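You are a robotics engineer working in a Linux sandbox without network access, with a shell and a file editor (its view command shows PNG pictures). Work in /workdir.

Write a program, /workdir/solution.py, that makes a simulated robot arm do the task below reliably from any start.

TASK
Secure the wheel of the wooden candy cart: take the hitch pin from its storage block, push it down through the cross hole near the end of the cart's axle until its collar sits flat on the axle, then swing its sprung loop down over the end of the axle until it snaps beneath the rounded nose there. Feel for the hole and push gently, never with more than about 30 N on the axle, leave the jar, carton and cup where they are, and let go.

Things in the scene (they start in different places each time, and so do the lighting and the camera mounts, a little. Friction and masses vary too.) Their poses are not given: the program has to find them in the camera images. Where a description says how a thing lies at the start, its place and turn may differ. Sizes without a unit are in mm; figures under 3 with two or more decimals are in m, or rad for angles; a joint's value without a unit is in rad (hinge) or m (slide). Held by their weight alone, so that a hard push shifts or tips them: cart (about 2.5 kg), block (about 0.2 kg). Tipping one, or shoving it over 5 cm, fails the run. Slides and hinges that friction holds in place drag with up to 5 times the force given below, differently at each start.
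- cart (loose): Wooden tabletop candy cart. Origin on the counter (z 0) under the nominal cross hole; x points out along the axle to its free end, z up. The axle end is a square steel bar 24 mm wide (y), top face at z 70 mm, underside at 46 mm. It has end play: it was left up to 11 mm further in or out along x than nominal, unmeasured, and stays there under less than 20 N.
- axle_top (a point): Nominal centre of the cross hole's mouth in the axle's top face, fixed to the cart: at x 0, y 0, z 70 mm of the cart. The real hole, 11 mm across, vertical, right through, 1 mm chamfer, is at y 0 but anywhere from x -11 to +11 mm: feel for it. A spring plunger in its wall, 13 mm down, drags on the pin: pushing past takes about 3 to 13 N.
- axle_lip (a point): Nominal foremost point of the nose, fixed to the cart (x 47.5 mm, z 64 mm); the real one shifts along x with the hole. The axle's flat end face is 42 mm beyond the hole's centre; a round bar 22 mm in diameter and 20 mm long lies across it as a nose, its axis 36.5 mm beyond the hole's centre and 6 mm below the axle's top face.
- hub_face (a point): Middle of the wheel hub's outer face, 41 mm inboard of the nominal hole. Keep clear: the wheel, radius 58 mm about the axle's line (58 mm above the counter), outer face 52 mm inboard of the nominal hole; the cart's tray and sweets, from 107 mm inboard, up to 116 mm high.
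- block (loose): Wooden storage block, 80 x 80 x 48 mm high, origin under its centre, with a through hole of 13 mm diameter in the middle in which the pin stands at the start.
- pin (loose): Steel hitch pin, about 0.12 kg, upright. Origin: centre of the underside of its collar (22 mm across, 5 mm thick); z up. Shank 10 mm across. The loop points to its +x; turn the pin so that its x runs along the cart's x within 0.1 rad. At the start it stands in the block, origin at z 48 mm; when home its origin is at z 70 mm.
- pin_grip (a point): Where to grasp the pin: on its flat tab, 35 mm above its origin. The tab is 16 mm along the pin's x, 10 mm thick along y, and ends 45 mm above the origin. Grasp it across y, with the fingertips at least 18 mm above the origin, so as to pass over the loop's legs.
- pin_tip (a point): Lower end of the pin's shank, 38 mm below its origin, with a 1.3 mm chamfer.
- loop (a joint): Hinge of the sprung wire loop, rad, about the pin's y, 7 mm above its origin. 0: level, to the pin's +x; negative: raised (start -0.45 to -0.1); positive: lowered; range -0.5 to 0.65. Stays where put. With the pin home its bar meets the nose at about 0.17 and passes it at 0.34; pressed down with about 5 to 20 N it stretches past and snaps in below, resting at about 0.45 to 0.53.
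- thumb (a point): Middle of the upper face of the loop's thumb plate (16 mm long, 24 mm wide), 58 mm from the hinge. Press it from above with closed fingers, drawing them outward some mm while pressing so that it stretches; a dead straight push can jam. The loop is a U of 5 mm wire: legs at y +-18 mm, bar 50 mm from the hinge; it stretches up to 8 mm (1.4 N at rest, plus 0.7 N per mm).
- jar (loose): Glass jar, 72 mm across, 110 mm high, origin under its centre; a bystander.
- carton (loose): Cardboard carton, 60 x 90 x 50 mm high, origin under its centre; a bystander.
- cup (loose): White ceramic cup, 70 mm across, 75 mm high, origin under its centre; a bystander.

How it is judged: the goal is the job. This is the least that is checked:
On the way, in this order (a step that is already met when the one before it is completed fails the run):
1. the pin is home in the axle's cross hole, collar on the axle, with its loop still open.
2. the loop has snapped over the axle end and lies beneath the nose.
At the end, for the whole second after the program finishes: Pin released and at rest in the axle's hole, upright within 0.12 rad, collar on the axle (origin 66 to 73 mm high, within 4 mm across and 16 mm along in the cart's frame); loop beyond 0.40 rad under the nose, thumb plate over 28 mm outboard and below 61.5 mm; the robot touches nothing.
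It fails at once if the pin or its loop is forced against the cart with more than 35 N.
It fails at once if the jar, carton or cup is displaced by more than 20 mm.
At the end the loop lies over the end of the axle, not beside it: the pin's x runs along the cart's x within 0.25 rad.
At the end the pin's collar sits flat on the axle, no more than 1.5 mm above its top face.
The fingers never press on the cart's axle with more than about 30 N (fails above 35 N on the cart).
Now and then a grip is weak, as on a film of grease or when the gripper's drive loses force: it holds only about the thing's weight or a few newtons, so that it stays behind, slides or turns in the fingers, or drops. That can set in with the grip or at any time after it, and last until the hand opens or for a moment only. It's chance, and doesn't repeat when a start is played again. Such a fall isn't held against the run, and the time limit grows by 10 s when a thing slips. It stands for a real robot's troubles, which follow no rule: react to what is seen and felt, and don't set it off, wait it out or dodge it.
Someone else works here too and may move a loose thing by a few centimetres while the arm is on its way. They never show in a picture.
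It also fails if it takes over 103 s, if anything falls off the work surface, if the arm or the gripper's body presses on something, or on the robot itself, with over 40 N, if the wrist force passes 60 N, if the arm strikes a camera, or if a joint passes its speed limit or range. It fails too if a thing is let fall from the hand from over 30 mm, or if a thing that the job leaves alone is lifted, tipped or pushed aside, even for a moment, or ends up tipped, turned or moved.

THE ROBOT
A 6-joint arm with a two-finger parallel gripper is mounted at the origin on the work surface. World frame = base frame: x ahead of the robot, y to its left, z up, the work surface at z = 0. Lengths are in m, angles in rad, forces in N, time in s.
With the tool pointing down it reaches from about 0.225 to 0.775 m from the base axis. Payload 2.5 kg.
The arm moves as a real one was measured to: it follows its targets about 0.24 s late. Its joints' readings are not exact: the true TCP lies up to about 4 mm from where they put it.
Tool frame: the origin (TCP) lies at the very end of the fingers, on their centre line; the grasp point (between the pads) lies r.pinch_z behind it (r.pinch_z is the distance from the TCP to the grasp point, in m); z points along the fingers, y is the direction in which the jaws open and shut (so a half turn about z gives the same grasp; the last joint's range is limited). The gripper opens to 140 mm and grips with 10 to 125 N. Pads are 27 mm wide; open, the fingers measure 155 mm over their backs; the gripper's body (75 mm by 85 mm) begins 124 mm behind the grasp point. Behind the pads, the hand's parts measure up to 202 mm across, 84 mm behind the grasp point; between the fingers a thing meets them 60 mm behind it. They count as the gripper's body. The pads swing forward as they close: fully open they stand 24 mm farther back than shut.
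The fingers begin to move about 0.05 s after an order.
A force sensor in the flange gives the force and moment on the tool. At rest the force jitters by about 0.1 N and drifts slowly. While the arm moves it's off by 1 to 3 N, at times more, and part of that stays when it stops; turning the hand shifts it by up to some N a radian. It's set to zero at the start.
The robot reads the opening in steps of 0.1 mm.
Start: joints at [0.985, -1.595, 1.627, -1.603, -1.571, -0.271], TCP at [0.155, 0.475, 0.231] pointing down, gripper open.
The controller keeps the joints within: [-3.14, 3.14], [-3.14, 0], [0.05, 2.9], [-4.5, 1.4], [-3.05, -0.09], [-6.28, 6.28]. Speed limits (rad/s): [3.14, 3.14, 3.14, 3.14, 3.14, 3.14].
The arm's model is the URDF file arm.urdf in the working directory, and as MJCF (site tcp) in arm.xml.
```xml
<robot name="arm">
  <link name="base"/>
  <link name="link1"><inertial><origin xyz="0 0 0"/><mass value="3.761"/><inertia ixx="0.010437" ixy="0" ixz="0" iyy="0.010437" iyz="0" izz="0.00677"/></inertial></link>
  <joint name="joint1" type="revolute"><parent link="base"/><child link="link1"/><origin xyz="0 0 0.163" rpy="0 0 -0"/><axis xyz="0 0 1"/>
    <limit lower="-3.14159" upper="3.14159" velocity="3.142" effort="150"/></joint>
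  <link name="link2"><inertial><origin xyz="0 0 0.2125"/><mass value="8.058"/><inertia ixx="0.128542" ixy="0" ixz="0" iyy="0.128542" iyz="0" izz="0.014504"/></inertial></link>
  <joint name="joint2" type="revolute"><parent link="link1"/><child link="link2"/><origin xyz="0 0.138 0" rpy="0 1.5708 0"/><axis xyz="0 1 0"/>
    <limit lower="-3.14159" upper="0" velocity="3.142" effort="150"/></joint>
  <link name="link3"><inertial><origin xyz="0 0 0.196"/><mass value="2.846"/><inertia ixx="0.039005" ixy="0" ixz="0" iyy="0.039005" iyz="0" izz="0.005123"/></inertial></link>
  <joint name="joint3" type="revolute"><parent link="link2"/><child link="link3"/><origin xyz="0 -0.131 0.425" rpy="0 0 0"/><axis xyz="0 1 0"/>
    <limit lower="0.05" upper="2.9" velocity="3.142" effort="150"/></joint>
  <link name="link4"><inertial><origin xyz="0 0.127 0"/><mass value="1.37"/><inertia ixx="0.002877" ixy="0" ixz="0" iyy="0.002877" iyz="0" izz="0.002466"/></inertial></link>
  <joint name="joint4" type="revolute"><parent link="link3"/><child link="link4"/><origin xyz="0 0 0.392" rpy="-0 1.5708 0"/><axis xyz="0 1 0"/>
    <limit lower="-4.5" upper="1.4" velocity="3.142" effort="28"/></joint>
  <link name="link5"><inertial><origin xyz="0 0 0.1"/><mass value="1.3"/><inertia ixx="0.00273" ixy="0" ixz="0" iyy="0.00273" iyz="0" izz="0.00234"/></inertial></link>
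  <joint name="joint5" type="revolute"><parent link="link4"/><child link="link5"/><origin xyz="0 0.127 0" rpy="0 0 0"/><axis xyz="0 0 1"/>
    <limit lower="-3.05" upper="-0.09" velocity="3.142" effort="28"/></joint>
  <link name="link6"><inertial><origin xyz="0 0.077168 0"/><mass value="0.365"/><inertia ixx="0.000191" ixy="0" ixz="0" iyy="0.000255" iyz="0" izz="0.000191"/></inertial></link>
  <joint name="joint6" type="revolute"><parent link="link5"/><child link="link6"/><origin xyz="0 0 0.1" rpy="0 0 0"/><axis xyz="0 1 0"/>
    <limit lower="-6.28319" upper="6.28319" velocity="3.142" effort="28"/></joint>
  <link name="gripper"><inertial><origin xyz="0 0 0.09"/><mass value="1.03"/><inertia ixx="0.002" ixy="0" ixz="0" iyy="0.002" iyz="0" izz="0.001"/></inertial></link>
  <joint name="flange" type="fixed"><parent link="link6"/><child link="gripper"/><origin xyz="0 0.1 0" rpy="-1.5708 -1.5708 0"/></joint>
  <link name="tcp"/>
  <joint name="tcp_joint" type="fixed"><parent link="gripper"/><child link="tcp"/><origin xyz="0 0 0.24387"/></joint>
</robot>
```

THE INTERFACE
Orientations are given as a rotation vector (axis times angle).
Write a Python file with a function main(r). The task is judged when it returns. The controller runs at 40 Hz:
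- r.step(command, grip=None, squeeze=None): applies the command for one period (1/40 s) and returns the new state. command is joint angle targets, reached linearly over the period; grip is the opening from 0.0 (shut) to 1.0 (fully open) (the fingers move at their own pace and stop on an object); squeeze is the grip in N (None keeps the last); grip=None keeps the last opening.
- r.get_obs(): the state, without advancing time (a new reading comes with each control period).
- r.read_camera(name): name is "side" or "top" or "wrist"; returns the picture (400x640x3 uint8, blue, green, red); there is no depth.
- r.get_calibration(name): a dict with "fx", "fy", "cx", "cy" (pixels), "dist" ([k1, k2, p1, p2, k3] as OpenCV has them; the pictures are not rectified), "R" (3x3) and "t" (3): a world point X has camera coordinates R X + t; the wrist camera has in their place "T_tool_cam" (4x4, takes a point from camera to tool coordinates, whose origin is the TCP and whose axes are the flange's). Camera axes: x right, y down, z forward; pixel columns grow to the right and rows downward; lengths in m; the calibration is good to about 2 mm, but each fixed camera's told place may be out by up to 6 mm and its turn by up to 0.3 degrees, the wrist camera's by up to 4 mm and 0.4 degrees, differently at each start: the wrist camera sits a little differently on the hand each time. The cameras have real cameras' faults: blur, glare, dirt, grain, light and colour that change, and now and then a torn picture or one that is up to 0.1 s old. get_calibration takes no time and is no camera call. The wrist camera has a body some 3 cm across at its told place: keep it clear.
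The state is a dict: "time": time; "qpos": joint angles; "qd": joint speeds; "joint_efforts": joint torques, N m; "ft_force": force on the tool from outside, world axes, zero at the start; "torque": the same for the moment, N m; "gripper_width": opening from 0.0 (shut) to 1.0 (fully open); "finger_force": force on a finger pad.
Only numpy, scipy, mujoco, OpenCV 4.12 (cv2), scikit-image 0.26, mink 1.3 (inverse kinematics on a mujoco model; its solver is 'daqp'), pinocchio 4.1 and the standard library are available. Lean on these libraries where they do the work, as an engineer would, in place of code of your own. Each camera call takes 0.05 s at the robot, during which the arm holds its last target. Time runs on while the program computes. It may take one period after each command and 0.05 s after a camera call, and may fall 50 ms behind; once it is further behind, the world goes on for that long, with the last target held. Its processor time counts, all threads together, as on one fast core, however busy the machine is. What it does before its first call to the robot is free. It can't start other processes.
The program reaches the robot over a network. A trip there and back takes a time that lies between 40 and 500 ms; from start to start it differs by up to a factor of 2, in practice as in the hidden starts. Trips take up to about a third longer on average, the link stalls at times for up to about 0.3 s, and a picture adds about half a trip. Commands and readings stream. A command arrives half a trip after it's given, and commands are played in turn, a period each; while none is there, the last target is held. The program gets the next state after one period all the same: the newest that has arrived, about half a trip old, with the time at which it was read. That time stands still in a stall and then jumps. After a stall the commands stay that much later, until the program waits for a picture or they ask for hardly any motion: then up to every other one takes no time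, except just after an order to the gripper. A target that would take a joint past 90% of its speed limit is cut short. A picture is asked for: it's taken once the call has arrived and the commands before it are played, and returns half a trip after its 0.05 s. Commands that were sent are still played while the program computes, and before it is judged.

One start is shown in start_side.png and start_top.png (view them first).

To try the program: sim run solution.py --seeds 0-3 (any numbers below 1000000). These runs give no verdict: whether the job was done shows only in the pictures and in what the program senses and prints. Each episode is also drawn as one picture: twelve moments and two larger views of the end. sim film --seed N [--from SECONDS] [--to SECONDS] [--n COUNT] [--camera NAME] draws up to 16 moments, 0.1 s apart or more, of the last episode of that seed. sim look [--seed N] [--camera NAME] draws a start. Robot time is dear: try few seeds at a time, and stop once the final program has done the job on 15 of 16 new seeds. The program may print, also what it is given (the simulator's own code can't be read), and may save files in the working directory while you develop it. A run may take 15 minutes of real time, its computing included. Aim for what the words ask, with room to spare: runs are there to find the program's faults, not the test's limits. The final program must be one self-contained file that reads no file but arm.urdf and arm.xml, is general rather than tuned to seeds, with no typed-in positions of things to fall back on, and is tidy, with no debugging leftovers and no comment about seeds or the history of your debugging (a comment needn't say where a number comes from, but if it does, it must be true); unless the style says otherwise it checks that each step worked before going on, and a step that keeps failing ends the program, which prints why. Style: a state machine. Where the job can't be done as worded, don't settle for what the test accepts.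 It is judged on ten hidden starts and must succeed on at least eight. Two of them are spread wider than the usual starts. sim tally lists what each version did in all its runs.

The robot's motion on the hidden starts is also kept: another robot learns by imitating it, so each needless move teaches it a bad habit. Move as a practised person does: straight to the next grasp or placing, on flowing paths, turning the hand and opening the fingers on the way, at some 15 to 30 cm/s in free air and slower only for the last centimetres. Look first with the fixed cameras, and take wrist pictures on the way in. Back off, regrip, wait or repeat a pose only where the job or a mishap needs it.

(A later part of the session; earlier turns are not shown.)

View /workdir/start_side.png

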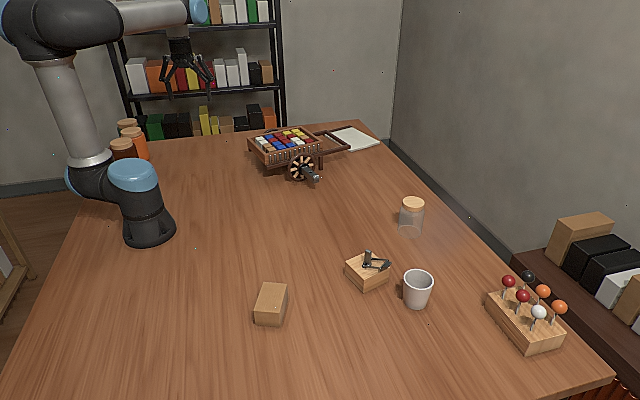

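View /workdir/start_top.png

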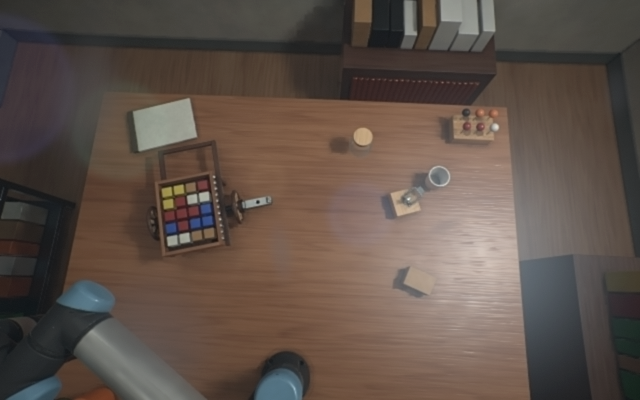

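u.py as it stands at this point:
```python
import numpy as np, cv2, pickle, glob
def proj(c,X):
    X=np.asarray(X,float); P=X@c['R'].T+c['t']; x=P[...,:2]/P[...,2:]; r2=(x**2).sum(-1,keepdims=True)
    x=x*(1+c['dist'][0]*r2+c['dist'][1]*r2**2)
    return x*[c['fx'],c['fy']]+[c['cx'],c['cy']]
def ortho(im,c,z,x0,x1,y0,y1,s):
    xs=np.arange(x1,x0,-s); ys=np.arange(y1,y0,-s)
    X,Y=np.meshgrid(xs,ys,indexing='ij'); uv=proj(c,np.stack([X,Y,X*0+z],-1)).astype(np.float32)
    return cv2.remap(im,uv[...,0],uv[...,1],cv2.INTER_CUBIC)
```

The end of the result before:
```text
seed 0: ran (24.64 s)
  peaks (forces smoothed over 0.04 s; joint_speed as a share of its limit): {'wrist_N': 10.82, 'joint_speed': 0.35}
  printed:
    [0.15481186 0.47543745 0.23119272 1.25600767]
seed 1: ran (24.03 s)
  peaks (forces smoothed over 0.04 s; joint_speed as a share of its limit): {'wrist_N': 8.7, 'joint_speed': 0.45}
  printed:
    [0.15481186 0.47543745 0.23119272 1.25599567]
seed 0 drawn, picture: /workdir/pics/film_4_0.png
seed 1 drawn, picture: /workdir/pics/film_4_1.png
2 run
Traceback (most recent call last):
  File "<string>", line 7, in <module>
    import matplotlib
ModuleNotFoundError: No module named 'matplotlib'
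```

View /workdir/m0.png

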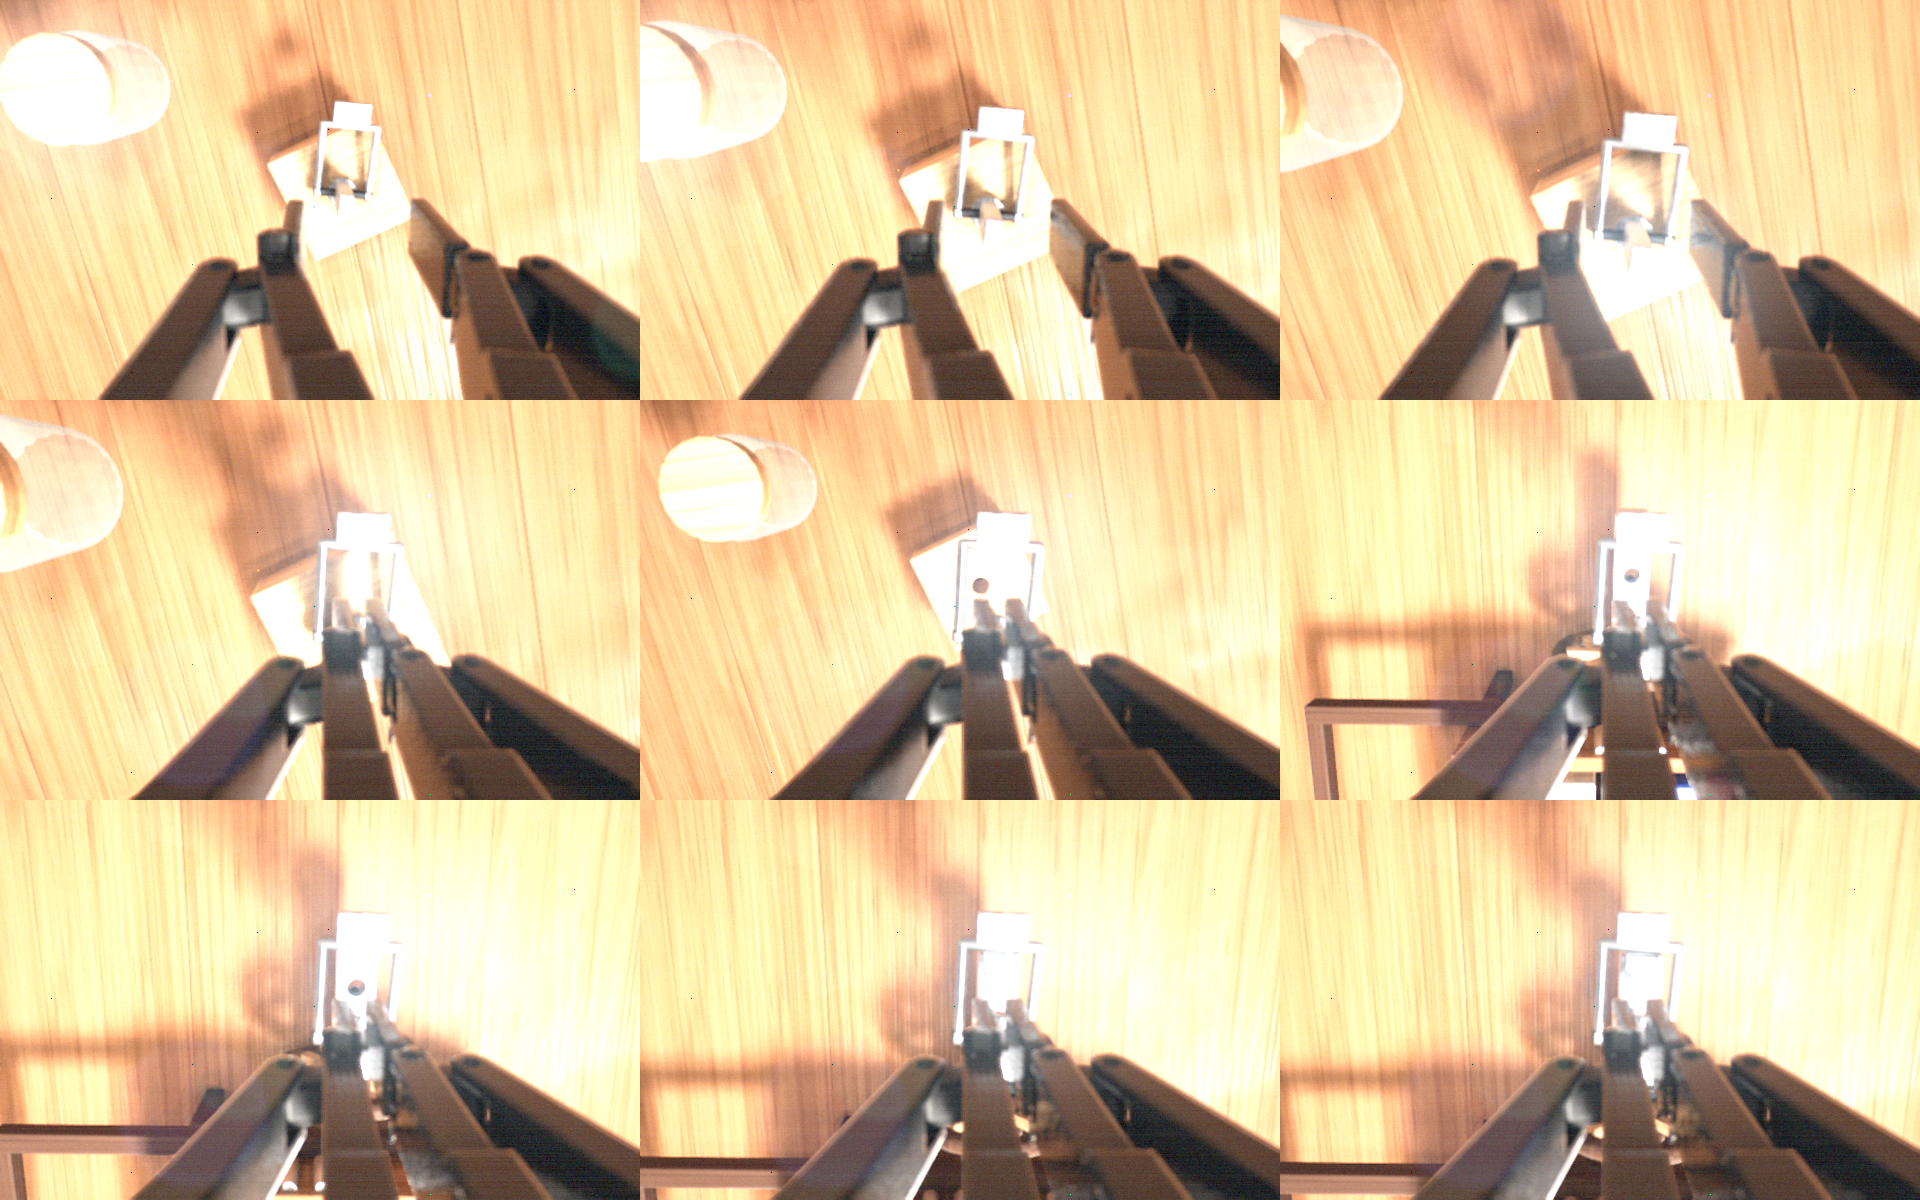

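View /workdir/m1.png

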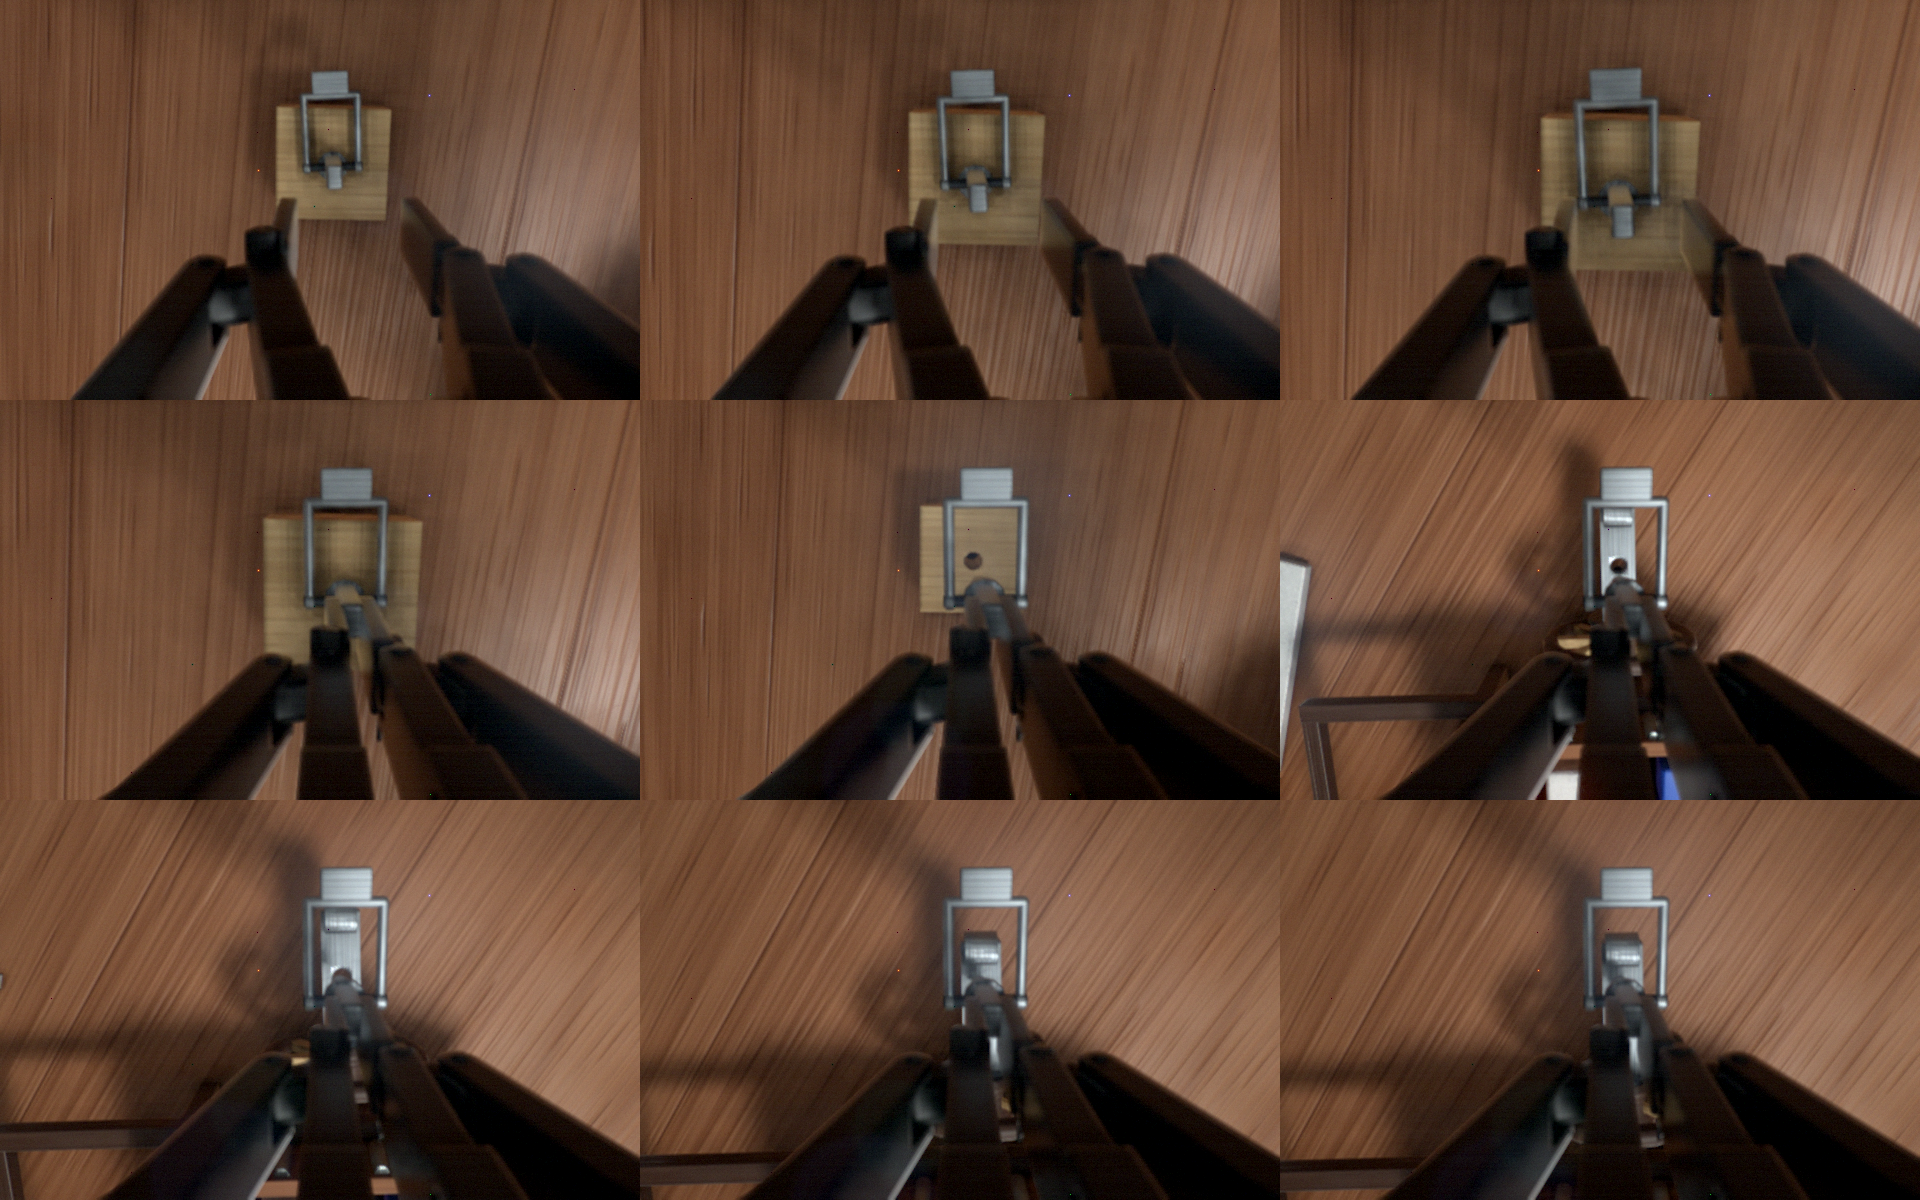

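```bash
cd /workdir; python -c "
from u import *
np.set_printoptions(precision=2,suppress=True,linewidth=200)
O=[]
for s in (0,1):
    L,P=pickle.load(open(f'e/x{s}.pkl','rb'))
    for i,(p,t,o) in enumerate(L):
        if i%16==0 or (len(L)-135<i and i%4==0): print(i,round(o['time'],2),p[:3]*1e3,t*1e3,o['ft_force'],o['torque'],round(o['gripper_width']*140,1),round(o['finger_force'],1))
    O.append(np.hstack([cv2.resize(P[i][1][50:280,270:430],None,fx=3,fy=3,interpolation=cv2.INTER_CUBIC) for i in (1,3,5,6)]))
cv2.imwrite('m.png',np.vstack(O))"
```

View /workdir/m.png

View /workdir/pics/film_4_1.png

```text
0 0.0 [154.81 475.43 231.19] [154.81 475.44 231.19] [0. 0. 0.] [-0. -0.  0.] 140.0 0.0
16 0.36 [164.66 461.4  229.8 ] [155.15 474.96 231.14] [-0.29  0.15 -0.01] [ 0.02  0.   -0.  ] 84.4 0.0
32 0.72 [211.83 394.17 223.14] [163.72 462.89 229.95] [-0.74  0.26 -0.13] [0.08 0.04 0.01] 49.0 0.0
48 1.17 [298.6  270.49 210.88] [215.5  391.4  223.17] [ 2.71 -0.53 -0.81] [ 0.05 -0.02 -0.  ] 49.0 0.0
64 1.56 [405.09 118.7  195.84] [301.03 273.44 211.29] [ 3.78 -2.97  0.41] [-0.11 -0.14 -0.04] 49.0 0.0
80 1.97 [502.36 -19.94 182.1 ] [408.05 122.84 196.34] [  6.73 -10.71  -0.44] [-0.33 -0.19 -0.09] 49.0 0.0
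96 2.36 [ 565.6  -110.07  173.16] [500.63 -12.25 183.66] [  1.78 -12.85  -0.53] [-0.5  -0.11 -0.13] 49.0 0.0
112 2.76 [ 587.21 -140.88  170.11] [ 562.7  -104.45  174.13] [  0.59 -13.09  -1.23] [-0.55 -0.02 -0.14] 49.0 0.0
128 3.17 [ 588. -142.  170.] [ 585.68 -138.61  170.34] [ -2.1  -14.32  -0.65] [-0.52  0.03 -0.13] 49.0 0.0
144 3.8 [ 588.   -142.    168.36] [ 587.99 -141.99  170.  ] [ -2.3  -13.86  -0.17] [-0.48  0.09 -0.14] 49.0 0.0
160 4.19 [ 588.   -142.    127.41] [ 588.11 -142.05  164.55] [ -1.79 -14.52   0.42] [-0.48  0.07 -0.12] 49.0 0.0
176 4.59 [ 588. -142.  115.] [ 588.1  -142.05  128.24] [ -1.6  -14.13  -0.81] [-0.49  0.08 -0.13] 49.0 0.0
192 5.25 [ 588.   -142.    114.99] [ 588.   -142.    115.07] [ -2.23 -14.5    0.08] [-0.49  0.07 -0.13] 49.0 0.0
208 5.66 [ 588.   -142.     91.55] [ 588.06 -142.03  113.75] [ -1.81 -14.06   0.46] [-0.49  0.07 -0.13] 49.0 0.0
224 6.05 [ 588. -142.   73.] [ 588.1  -142.05   89.18] [ -2.01 -14.11   0.18] [-0.48  0.08 -0.13] 49.0 0.0
240 6.45 [ 588. -142.   73.] [ 587.98 -141.99   73.89] [ -1.97 -13.97   0.05] [-0.48  0.06 -0.13] 49.0 0.0
256 7.08 [ 588. -142.   73.] [ 588.   -142.     73.01] [ -1.79 -14.01   0.05] [-0.48  0.08 -0.13] 22.5 0.0
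272 7.48 [ 588. -142.   73.] [ 588.06 -142.06   73.16] [ -2.34 -13.96   2.02] [-0.47  0.21 -0.11] 7.6 40.5
288 8.15 [ 588.  -142.    73.6] [ 588.06 -142.06   73.16] [ -2.4  -13.86   2.16] [-0.47  0.22 -0.12] 7.6 40.5
304 8.57 [ 588.   -142.    100.51] [ 587.86 -141.94   75.2 ] [ -1.67 -14.08  -1.81] [-0.49  0.07 -0.13] 7.6 40.3
320 8.97 [ 588.   -142.    156.18] [ 588.03 -142.02  104.17] [ -2.52 -15.21  -0.97] [-0.49  0.07 -0.14] 7.6 40.3
336 9.37 [ 588.   -142.    188.45] [ 588.31 -142.15  156.93] [ -1.8  -14.05  -1.4 ] [-0.48  0.07 -0.12] 7.6 40.3
352 9.75 [ 588. -142.  190.] [ 588.09 -142.04  186.05] [ -2.04 -14.6   -1.25] [-0.49  0.07 -0.12] 7.6 40.3
368 10.43 [ 584.12 -133.68  190.  ] [ 587.91 -141.85  189.85] [ -1.68 -14.38  -1.26] [-0.5   0.05 -0.13] 7.6 40.3
384 10.82 [558.18 -78.02 190.  ] [ 581.35 -127.76  189.83] [ -1.75 -15.85  -1.44] [-0.58  0.04 -0.13] 7.6 40.3
400 11.21 [515.93  12.61 190.  ] [555.83 -71.75 190.06] [ -1.87 -13.58  -2.12] [-0.55  0.03 -0.13] 7.6 40.3
416 11.62 [481.62  86.22 190.  ] [514.54  18.02 190.17] [ -1.65 -14.93  -0.99] [-0.46  0.06 -0.13] 7.6 40.3
432 12.03 [471.06 108.87 190.  ] [481.6   87.29 190.  ] [ -0.67 -14.52  -1.72] [-0.42  0.06 -0.15] 7.6 40.3
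448 12.41 [471. 109. 190.] [471.71 107.45 189.92] [ -0.94 -13.84  -1.37] [-0.47  0.04 -0.13] 7.6 40.3
464 13.07 [471.   109.   186.84] [470.93 109.   189.9 ] [ -0.02 -14.11  -1.22] [-0.5   0.01 -0.13] 7.6 40.3
480 13.47 [471.   109.   161.01] [471.01 109.   183.42] [ -0.99 -13.76  -0.52] [-0.49  0.02 -0.13] 7.6 40.3
496 13.86 [471. 109. 150.] [470.97 109.   160.02] [ -0.98 -14.02  -1.13] [-0.49  0.02 -0.13] 7.6 40.3
512 14.26 [471. 109. 150.] [470.9  109.   150.43] [ -0.58 -14.12  -1.16] [-0.49  0.02 -0.13] 7.6 40.3
528 14.91 [471.   105.44 147.83] [470.93 108.95 149.88] [ -0.66 -14.06  -1.06] [-0.49  0.01 -0.14] 7.6 40.3
544 15.31 [471.01  93.37 140.45] [470.95 104.34 147.05] [ -0.79 -13.92  -1.29] [-0.48  0.02 -0.13] 7.6 40.3
560 15.71 [471.01  91.   139.  ] [470.94  93.7  140.54] [  0.15 -13.77  -0.82] [-0.5   0.01 -0.13] 7.6 40.3
576 16.1 [471.01  91.   139.  ] [470.93  91.13 138.97] [ -0.19 -13.59  -1.02] [-0.48  0.03 -0.13] 7.6 40.3
592 16.83 [471.01  91.   138.75] [470.93  91.01 138.9 ] [ -0.6  -13.57  -1.24] [-0.47  0.02 -0.12] 7.6 40.3
608 17.23 [471.01  91.   137.95] [470.93  91.01 138.56] [ -0.48 -13.83  -1.13] [-0.48  0.01 -0.12] 7.6 40.3
624 17.62 [471.01  91.   137.15] [470.93  91.01 137.81] [ -0.54 -13.95  -1.42] [-0.49  0.03 -0.13] 7.6 40.3
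640 18.02 [471.01  91.   136.35] [470.93  91.01 137.  ] [ -0.83 -13.86  -1.4 ] [-0.48  0.01 -0.14] 7.6 40.3
656 18.38 [471.01  91.   135.55] [470.93  91.01 136.28] [ -0.56 -13.89  -1.03] [-0.48  0.02 -0.13] 7.6 40.3
672 18.83 [471.01  91.   134.75] [470.94  91.01 135.4 ] [ -0.62 -13.82  -1.01] [-0.49  0.01 -0.13] 7.6 40.3
688 19.2 [471.01  91.   133.95] [470.93  91.01 134.63] [ -0.34 -14.24  -1.02] [-0.48  0.02 -0.13] 7.6 40.3
704 19.63 [471.01  91.   133.15] [470.94  91.01 133.79] [ -0.22 -13.78  -1.06] [-0.47 -0.   -0.13] 7.6 40.3
708 19.73 [471.01  91.   132.95] [470.93  91.01 133.58] [ -0.31 -13.99  -0.82] [-0.49  0.   -0.13] 7.6 40.3
712 19.83 [471.01  91.   132.75] [470.93  91.01 133.37] [ -0.4  -13.96  -1.06] [-0.48  0.01 -0.14] 7.6 40.3
716 19.93 [471.01  91.   132.55] [470.93  91.01 133.16] [ -0.4  -13.84  -1.21] [-0.49  0.01 -0.13] 7.6 40.3
720 20.02 [471.01  91.   132.35] [470.93  91.01 132.97] [ -0.46 -13.93  -0.88] [-0.49  0.02 -0.13] 7.6 40.3
724 20.12 [471.01  91.   132.15] [470.93  91.01 132.77] [ -0.46 -13.96  -0.91] [-0.47  0.02 -0.13] 7.6 40.3
728 20.23 [471.01  91.   131.95] [470.98  90.99 132.63] [ -0.75 -14.11   1.1 ] [-0.49  0.17 -0.12] 7.6 40.5
732 20.33 [471.01  91.   131.75] [471.05  90.98 132.55] [ -1.14 -14.09   3.19] [-0.53  0.33 -0.12] 7.6 40.7
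736 20.42 [471.01  91.   131.6 ] [471.11  90.97 132.5 ] [ -1.46 -14.26   4.74] [-0.54  0.45 -0.12] 7.6 40.8
740 20.53 [471.01  91.   131.6 ] [471.2   90.95 132.42] [ -1.63 -14.32   6.88] [-0.56  0.63 -0.1 ] 7.6 41.0
744 20.62 [471.01  91.   131.6 ] [471.26  90.93 132.35] [ -2.1  -14.32   8.47] [-0.56  0.75 -0.11] 7.6 41.2
748 20.73 [471.01  91.   131.6 ] [471.32  90.92 132.31] [ -2.41 -14.31   9.76] [-0.58  0.86 -0.11] 7.6 41.3
752 20.82 [471.01  91.   131.6 ] [471.34  90.91 132.29] [ -2.52 -14.72  10.37] [-0.57  0.9  -0.1 ] 7.6 41.4
756 20.93 [471.01  91.   131.6 ] [471.36  90.91 132.28] [ -2.45 -14.6   10.4 ] [-0.57  0.93 -0.11] 7.6 41.4
760 21.02 [471.01  91.   131.6 ] [471.36  90.91 132.28] [ -2.72 -14.46  10.79] [-0.59  0.95 -0.1 ] 7.6 41.4
764 21.1 [471.01  91.   131.6 ] [471.36  90.91 132.28] [ -2.69 -14.45  10.86] [-0.59  0.94 -0.1 ] 7.6 41.4
768 21.23 [471.01  91.   131.6 ] [471.36  90.91 132.27] [ -2.36 -14.72  10.59] [-0.59  0.94 -0.1 ] 7.6 41.4
772 21.33 [471.01  91.   131.6 ] [471.37  90.91 132.27] [ -2.3  -14.6   10.71] [-0.59  0.94 -0.11] 7.6 41.4
776 21.43 [471.01  91.   131.6 ] [471.36  90.91 132.27] [ -2.62 -14.67  10.61] [-0.58  0.95 -0.11] 7.6 41.4
780 21.53 [471.01  91.   131.6 ] [471.36  90.91 132.27] [ -2.59 -14.39  10.84] [-0.57  0.95 -0.1 ] 7.6 41.4
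784 21.61 [471.01  91.   131.6 ] [471.36  90.91 132.27] [ -2.67 -14.51  10.64] [-0.58  0.94 -0.09] 7.6 41.4
788 21.73 [471.01  91.   131.6 ] [471.37  90.91 132.28] [ -2.56 -14.5   10.62] [-0.59  0.94 -0.11] 7.6 41.4
792 21.82 [471.01  91.   131.6 ] [471.36  90.91 132.27] [ -2.46 -14.6   10.75] [-0.56  0.94 -0.12] 7.6 41.4
796 22.15 [471.01  91.   131.6 ] [471.37  90.91 132.27] [ -2.78 -14.39  10.7 ] [-0.57  0.95 -0.09] 7.6 41.4
800 22.15 [471.01  91.   131.9 ] [471.37  90.91 132.27] [ -2.78 -14.39  10.7 ] [-0.57  0.95 -0.09] 7.6 41.4
804 22.38 [471.01  91.   133.05] [471.36  90.91 132.27] [ -2.53 -14.64  10.77] [-0.58  0.94 -0.1 ] 7.6 41.4
808 22.49 [471.01  91.   135.24] [471.36  90.91 132.27] [ -2.51 -14.47  10.65] [-0.6   0.94 -0.11] 7.6 41.4
812 22.58 [471.01  91.   138.25] [471.34  90.91 132.31] [ -2.09 -14.42   9.14] [-0.58  0.76 -0.11] 7.6 41.3
816 22.69 [471.01  91.   141.66] [471.14  90.95 132.54] [ -1.29 -14.25   2.69] [-0.53  0.39 -0.12] 7.6 40.7
820 22.76 [471.01  91.   144.94] [470.95  90.99 132.92] [ -0.59 -13.86  -1.17] [-0.49 -0.   -0.14] 7.6 40.3
824 22.88 [471.01  91.   147.58] [470.91  91.01 135.03] [ -0.19 -13.53  -1.4 ] [-0.48  0.01 -0.14] 7.6 40.3
828 22.98 [471.01  91.   149.25] [470.92  91.01 137.38] [ -0.82 -13.98  -1.62] [-0.48  0.01 -0.13] 7.6 40.3
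832 23.08 [471.01  91.   149.93] [470.95  91.   140.63] [ -0.82 -14.16  -1.21] [-0.5   0.01 -0.13] 7.6 40.3
0 0.0 [154.81 475.43 231.19] [154.81 475.44 231.19] [0. 0. 0.] [0.01 0.01 0.  ] 140.0 0.0
16 0.38 [160.04 460.31 229.8 ] [155.12 474.55 231.1 ] [-0.19  0.28 -0.36] [0.03 0.   0.  ] 71.8 0.0
32 0.78 [185.11 387.85 223.14] [163.25 451.71 229.09] [-0.54  1.16 -1.34] [0.08 0.03 0.01] 49.0 0.0
48 1.16 [231.22 254.55 210.88] [191.12 375.21 222.78] [-3.28 -0.8  -1.53] [0.07 0.03 0.02] 49.0 0.0
64 1.57 [287.81  90.97 195.84] [241.92 236.02 210.34] [-4.9   0.69 -0.62] [0.01 0.03 0.01] 49.0 0.0
80 1.98 [339.49 -58.45 182.1 ] [297.42  79.11 194.91] [-6.91  2.11  0.56] [-0.    0.03 -0.05] 49.0 0.0
96 2.38 [ 373.09 -155.58  173.16] [345.04 -63.97 182.03] [-7.45  4.29  1.11] [-0.04  0.02 -0.09] 49.0 0.0
112 2.77 [ 384.58 -188.79  170.11] [ 374.22 -156.16  173.42] [-7.75  5.31  1.08] [-0.05  0.02 -0.12] 49.0 0.0
128 3.17 [ 385. -190.  170.] [ 384.07 -187.15  170.25] [-6.9   6.06 -0.07] [-0.01  0.02 -0.13] 49.0 0.0
144 3.78 [ 385.   -190.    168.36] [ 384.99 -189.98  170.  ] [-7.16  6.62 -0.04] [ 0.03  0.05 -0.14] 49.0 0.0
160 4.17 [ 385.   -190.    127.41] [ 385.14 -190.12  162.28] [-6.97  6.23  0.81] [ 0.03  0.04 -0.12] 49.0 0.0
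176 4.56 [ 385. -190.  115.] [ 385.08 -190.08  125.74] [-6.66  6.28  0.18] [ 0.03  0.03 -0.14] 49.0 0.0
192 5.19 [ 385.   -190.    114.99] [ 385.   -190.    115.06] [-7.07  6.19  0.65] [ 0.03  0.03 -0.13] 49.0 0.0
208 5.58 [ 385.   -190.     91.55] [ 385.07 -190.06  112.73] [-6.98  6.38  0.67] [ 0.02  0.05 -0.14] 49.0 0.0
224 5.98 [ 385. -190.   73.] [ 385.09 -190.08   86.01] [-8.24  5.63 -0.2 ] [ 0.03  0.04 -0.15] 49.0 0.0
240 6.39 [ 385. -190.   73.] [ 384.98 -189.99   73.59] [-7.47  6.38  0.21] [ 0.02  0.03 -0.14] 49.0 0.0
256 6.99 [ 385. -190.   73.] [ 385.15 -190.04   73.08] [-7.54  4.9  -1.51] [-0.31 -0.52 -0.1 ] 10.1 8.0
272 7.39 [ 385. -190.   73.] [ 385.02 -189.96   72.96] [-6.58  6.01 -0.95] [-0.   -0.16 -0.14] 7.7 42.0
288 8.02 [ 385.  -190.    73.6] [ 385.02 -189.96   72.96] [-6.55  6.04 -0.76] [ 0.   -0.14 -0.12] 7.7 42.0
304 8.43 [ 385.   -190.    100.51] [ 384.92 -189.86   76.23] [-6.68  6.16 -2.09] [ 0.08 -0.13 -0.14] 7.7 41.9
320 8.82 [ 385.   -190.    156.18] [ 385.1  -190.1   108.26] [-6.97  5.51 -1.82] [ 0.06  0.03 -0.14] 7.7 42.0
336 9.21 [ 385.   -190.    188.45] [ 385.29 -190.28  159.87] [-6.88  6.27 -0.49] [ 0.04  0.04 -0.15] 7.7 42.0
352 9.62 [ 385. -190.  190.] [ 385.04 -190.03  187.46] [-7.07  6.09 -0.93] [ 0.04  0.04 -0.13] 7.7 42.0
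368 10.22 [ 390.76 -175.95  190.  ] [ 385.03 -189.74  189.87] [-7.03  5.94 -1.6 ] [ 0.02  0.06 -0.14] 7.7 42.0
384 10.64 [429.35 -81.93 190.  ] [ 396.21 -163.41  189.87] [-7.5   4.34 -1.9 ] [-0.1   0.11 -0.13] 7.7 42.0
400 11.03 [492.18  71.17 190.  ] [439.79 -62.69 190.07] [-8.72  3.99 -0.04] [-0.04  0.07 -0.13] 7.7 42.0
416 11.43 [543.21 195.51 190.  ] [500.54  82.54 190.77] [-7.33  4.98 -2.87] [ 0.08  0.02 -0.11] 7.7 42.0
432 11.83 [558.91 233.79 190.  ] [545.94 198.76 190.35] [-7.26  4.84 -0.08] [ 0.18 -0.01 -0.1 ] 7.7 42.0
448 12.23 [559. 234. 190.] [558.13 231.88 189.84] [-7.85  4.62 -1.19] [ 0.07  0.05 -0.11] 7.7 42.0
464 12.85 [559.   234.   186.84] [558.91 233.98 189.84] [-7.68  4.2  -0.87] [ 0.04  0.05 -0.11] 7.7 42.0
480 13.25 [559.   234.   161.01] [558.99 234.01 183.39] [-7.03  4.78 -0.54] [ 0.03  0.04 -0.1 ] 7.7 42.0
496 13.66 [559. 234. 150.] [558.94 234.   158.8 ] [-7.08  4.11 -1.27] [ 0.03  0.05 -0.1 ] 7.7 42.0
512 14.07 [559. 234. 150.] [558.9  233.99 150.26] [-7.7   4.15 -1.08] [ 0.03  0.04 -0.09] 7.7 42.0
528 14.67 [560.89 230.99 147.83] [558.98 233.86 149.81] [-7.55  4.34 -1.13] [ 0.04  0.05 -0.11] 7.7 42.0
544 15.07 [567.31 220.76 140.45] [562.13 228.92 146.2 ] [-7.71  4.38 -0.9 ] [ 0.04  0.05 -0.11] 7.7 42.0
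560 15.46 [568.57 218.76 139.  ] [567.39 220.45 140.07] [-7.6   4.1  -1.22] [ 0.02  0.04 -0.1 ] 7.7 42.0
576 15.86 [568.57 218.76 139.  ] [568.44 218.82 138.9 ] [-7.98  4.41 -1.41] [ 0.04  0.05 -0.11] 7.7 42.0
592 16.48 [568.57 218.76 138.75] [568.48 218.74 138.85] [-7.95  4.29 -1.39] [ 0.05  0.05 -0.11] 7.7 42.0
608 16.88 [568.57 218.76 137.95] [568.48 218.75 138.43] [-7.87  4.12 -1.42] [ 0.04  0.05 -0.11] 7.7 42.0
624 17.27 [568.57 218.76 137.15] [568.48 218.75 137.68] [-8.08  4.36 -1.04] [ 0.04  0.05 -0.11] 7.7 42.0
640 17.68 [568.57 218.76 136.35] [568.48 218.74 136.89] [-8.04  4.22 -1.23] [ 0.03  0.04 -0.1 ] 7.7 42.0
656 18.07 [568.57 218.76 135.55] [568.48 218.75 136.07] [-7.68  4.59 -0.92] [ 0.02  0.05 -0.1 ] 7.7 42.0
672 18.48 [568.57 218.76 134.75] [568.48 218.75 135.28] [-7.82  4.16 -0.86] [ 0.02  0.06 -0.11] 7.7 42.0
688 18.88 [568.57 218.76 133.95] [568.48 218.75 134.47] [-7.65  4.06 -1.08] [ 0.02  0.05 -0.11] 7.7 42.0
696 19.08 [568.57 218.76 133.55] [568.48 218.74 134.08] [-7.64  3.95 -1.07] [ 0.03  0.05 -0.1 ] 7.7 42.0
700 19.18 [568.57 218.76 133.35] [568.48 218.75 133.89] [-7.75  3.92 -0.98] [ 0.02  0.05 -0.11] 7.7 42.0
704 19.27 [568.57 218.76 133.15] [568.48 218.75 133.69] [-7.5   3.88 -1.18] [ 0.03  0.05 -0.1 ] 7.7 42.0
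708 19.38 [568.57 218.76 132.95] [568.48 218.74 133.47] [-7.51  3.95 -1.09] [ 0.03  0.04 -0.11] 7.7 42.0
712 19.48 [568.57 218.76 132.75] [568.48 218.75 133.27] [-7.51  3.64 -1.29] [ 0.03  0.05 -0.1 ] 7.7 42.0
716 19.58 [568.57 218.76 132.55] [568.48 218.74 133.07] [-7.5   3.87 -1.07] [ 0.02  0.04 -0.1 ] 7.7 42.0
720 19.68 [568.57 218.76 132.35] [568.51 218.74 132.95] [-8.08  3.9   0.62] [ 0.    0.17 -0.11] 7.7 42.2
724 19.78 [568.57 218.76 132.15] [568.58 218.76 132.87] [-8.34  3.6   2.35] [-0.05  0.31 -0.12] 7.7 42.3
728 19.88 [568.57 218.76 131.95] [568.63 218.76 132.81] [-8.47  3.77  3.64] [-0.08  0.41 -0.11] 7.7 42.4
732 19.97 [568.57 218.76 131.9 ] [568.68 218.76 132.76] [-8.84  3.85  5.1 ] [-0.11  0.54 -0.11] 7.7 42.6
736 20.07 [568.57 218.76 131.9 ] [568.73 218.77 132.69] [-9.43  3.41  6.67] [-0.15  0.67 -0.12] 7.7 42.7
740 20.18 [568.57 218.76 131.9 ] [568.78 218.78 132.65] [-9.62  3.38  7.7 ] [-0.18  0.79 -0.11] 7.7 42.8
744 20.27 [568.57 218.76 131.9 ] [568.79 218.78 132.63] [-9.69  3.65  8.09] [-0.18  0.84 -0.13] 7.7 42.8
748 20.38 [568.57 218.76 131.9 ] [568.8  218.78 132.62] [-9.84  3.26  8.54] [-0.19  0.86 -0.12] 7.7 42.9
752 20.48 [568.57 218.76 131.9 ] [568.8  218.78 132.62] [-9.83  3.47  8.43] [-0.2   0.88 -0.12] 7.7 42.9
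756 20.57 [568.57 218.76 131.9 ] [568.81 218.78 132.62] [-9.89  3.48  8.43] [-0.21  0.87 -0.12] 7.7 42.9
760 20.68 [568.57 218.76 131.9 ] [568.8  218.78 132.61] [-9.75  3.46  8.57] [-0.2   0.87 -0.11] 7.7 42.9
764 20.78 [568.57 218.76 131.9 ] [568.8  218.78 132.61] [-9.77  3.28  8.52] [-0.2   0.88 -0.11] 7.7 42.9
768 20.88 [568.57 218.76 131.9 ] [568.81 218.78 132.61] [-9.85  3.38  8.44] [-0.2   0.87 -0.12] 7.7 42.9
772 20.98 [568.57 218.76 131.9 ] [568.81 218.78 132.61] [-9.65  3.42  8.5 ] [-0.19  0.88 -0.12] 7.7 42.9
776 21.07 [568.57 218.76 131.9 ] [568.81 218.78 132.61] [-9.88  3.46  8.57] [-0.2   0.88 -0.12] 7.7 42.9
780 21.18 [568.57 218.76 131.9 ] [568.81 218.78 132.62] [-9.87  3.3   8.57] [-0.21  0.88 -0.11] 7.7 42.9
784 21.28 [568.57 218.76 131.9 ] [568.81 218.78 132.61] [-9.74  3.38  8.67] [-0.2   0.87 -0.13] 7.7 42.9
788 21.38 [568.57 218.76 131.9 ] [568.81 218.78 132.62] [-9.76  3.35  8.56] [-0.21  0.88 -0.12] 7.7 42.9
792 21.71 [568.57 218.76 131.97] [568.81 218.78 132.61] [-9.87  3.45  8.63] [-0.19  0.87 -0.11] 7.7 42.9
796 21.81 [568.57 218.76 132.63] [568.81 218.78 132.62] [-9.79  3.19  8.72] [-0.2   0.87 -0.12] 7.7 42.9
800 21.9 [568.57 218.76 134.28] [568.81 218.79 132.63] [-9.6   3.62  8.36] [-0.19  0.84 -0.11] 7.7 42.9
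804 22.0 [568.57 218.76 136.88] [568.74 218.79 132.72] [-9.14  3.57  5.57] [-0.09  0.61 -0.12] 7.7 42.6
808 22.1 [568.57 218.76 140.1 ] [568.53 218.77 133.02] [-7.82  4.05 -1.01] [ 0.01  0.15 -0.1 ] 7.7 42.0
812 22.19 [568.57 218.76 143.46] [568.45 218.75 134.05] [-7.53  4.23 -1.56] [ 0.04  0.05 -0.1 ] 7.7 42.0
816 22.3 [568.57 218.76 146.42] [568.46 218.74 136.42] [-7.28  4.13 -1.31] [ 0.03  0.04 -0.1 ] 7.7 42.0
820 22.39 [568.57 218.76 148.57] [568.47 218.75 138.97] [-7.44  4.3  -1.47] [ 0.03  0.04 -0.11] 7.7 42.0
824 22.51 [568.57 218.76 149.71] [568.5  218.75 142.47] [-7.7   3.81 -1.24] [ 0.04  0.04 -0.11] 7.7 42.0
828 22.6 [568.57 218.76 150.  ] [568.52 218.75 144.99] [-7.6   4.7  -1.04] [ 0.04  0.04 -0.1 ] 7.7 42.0
```

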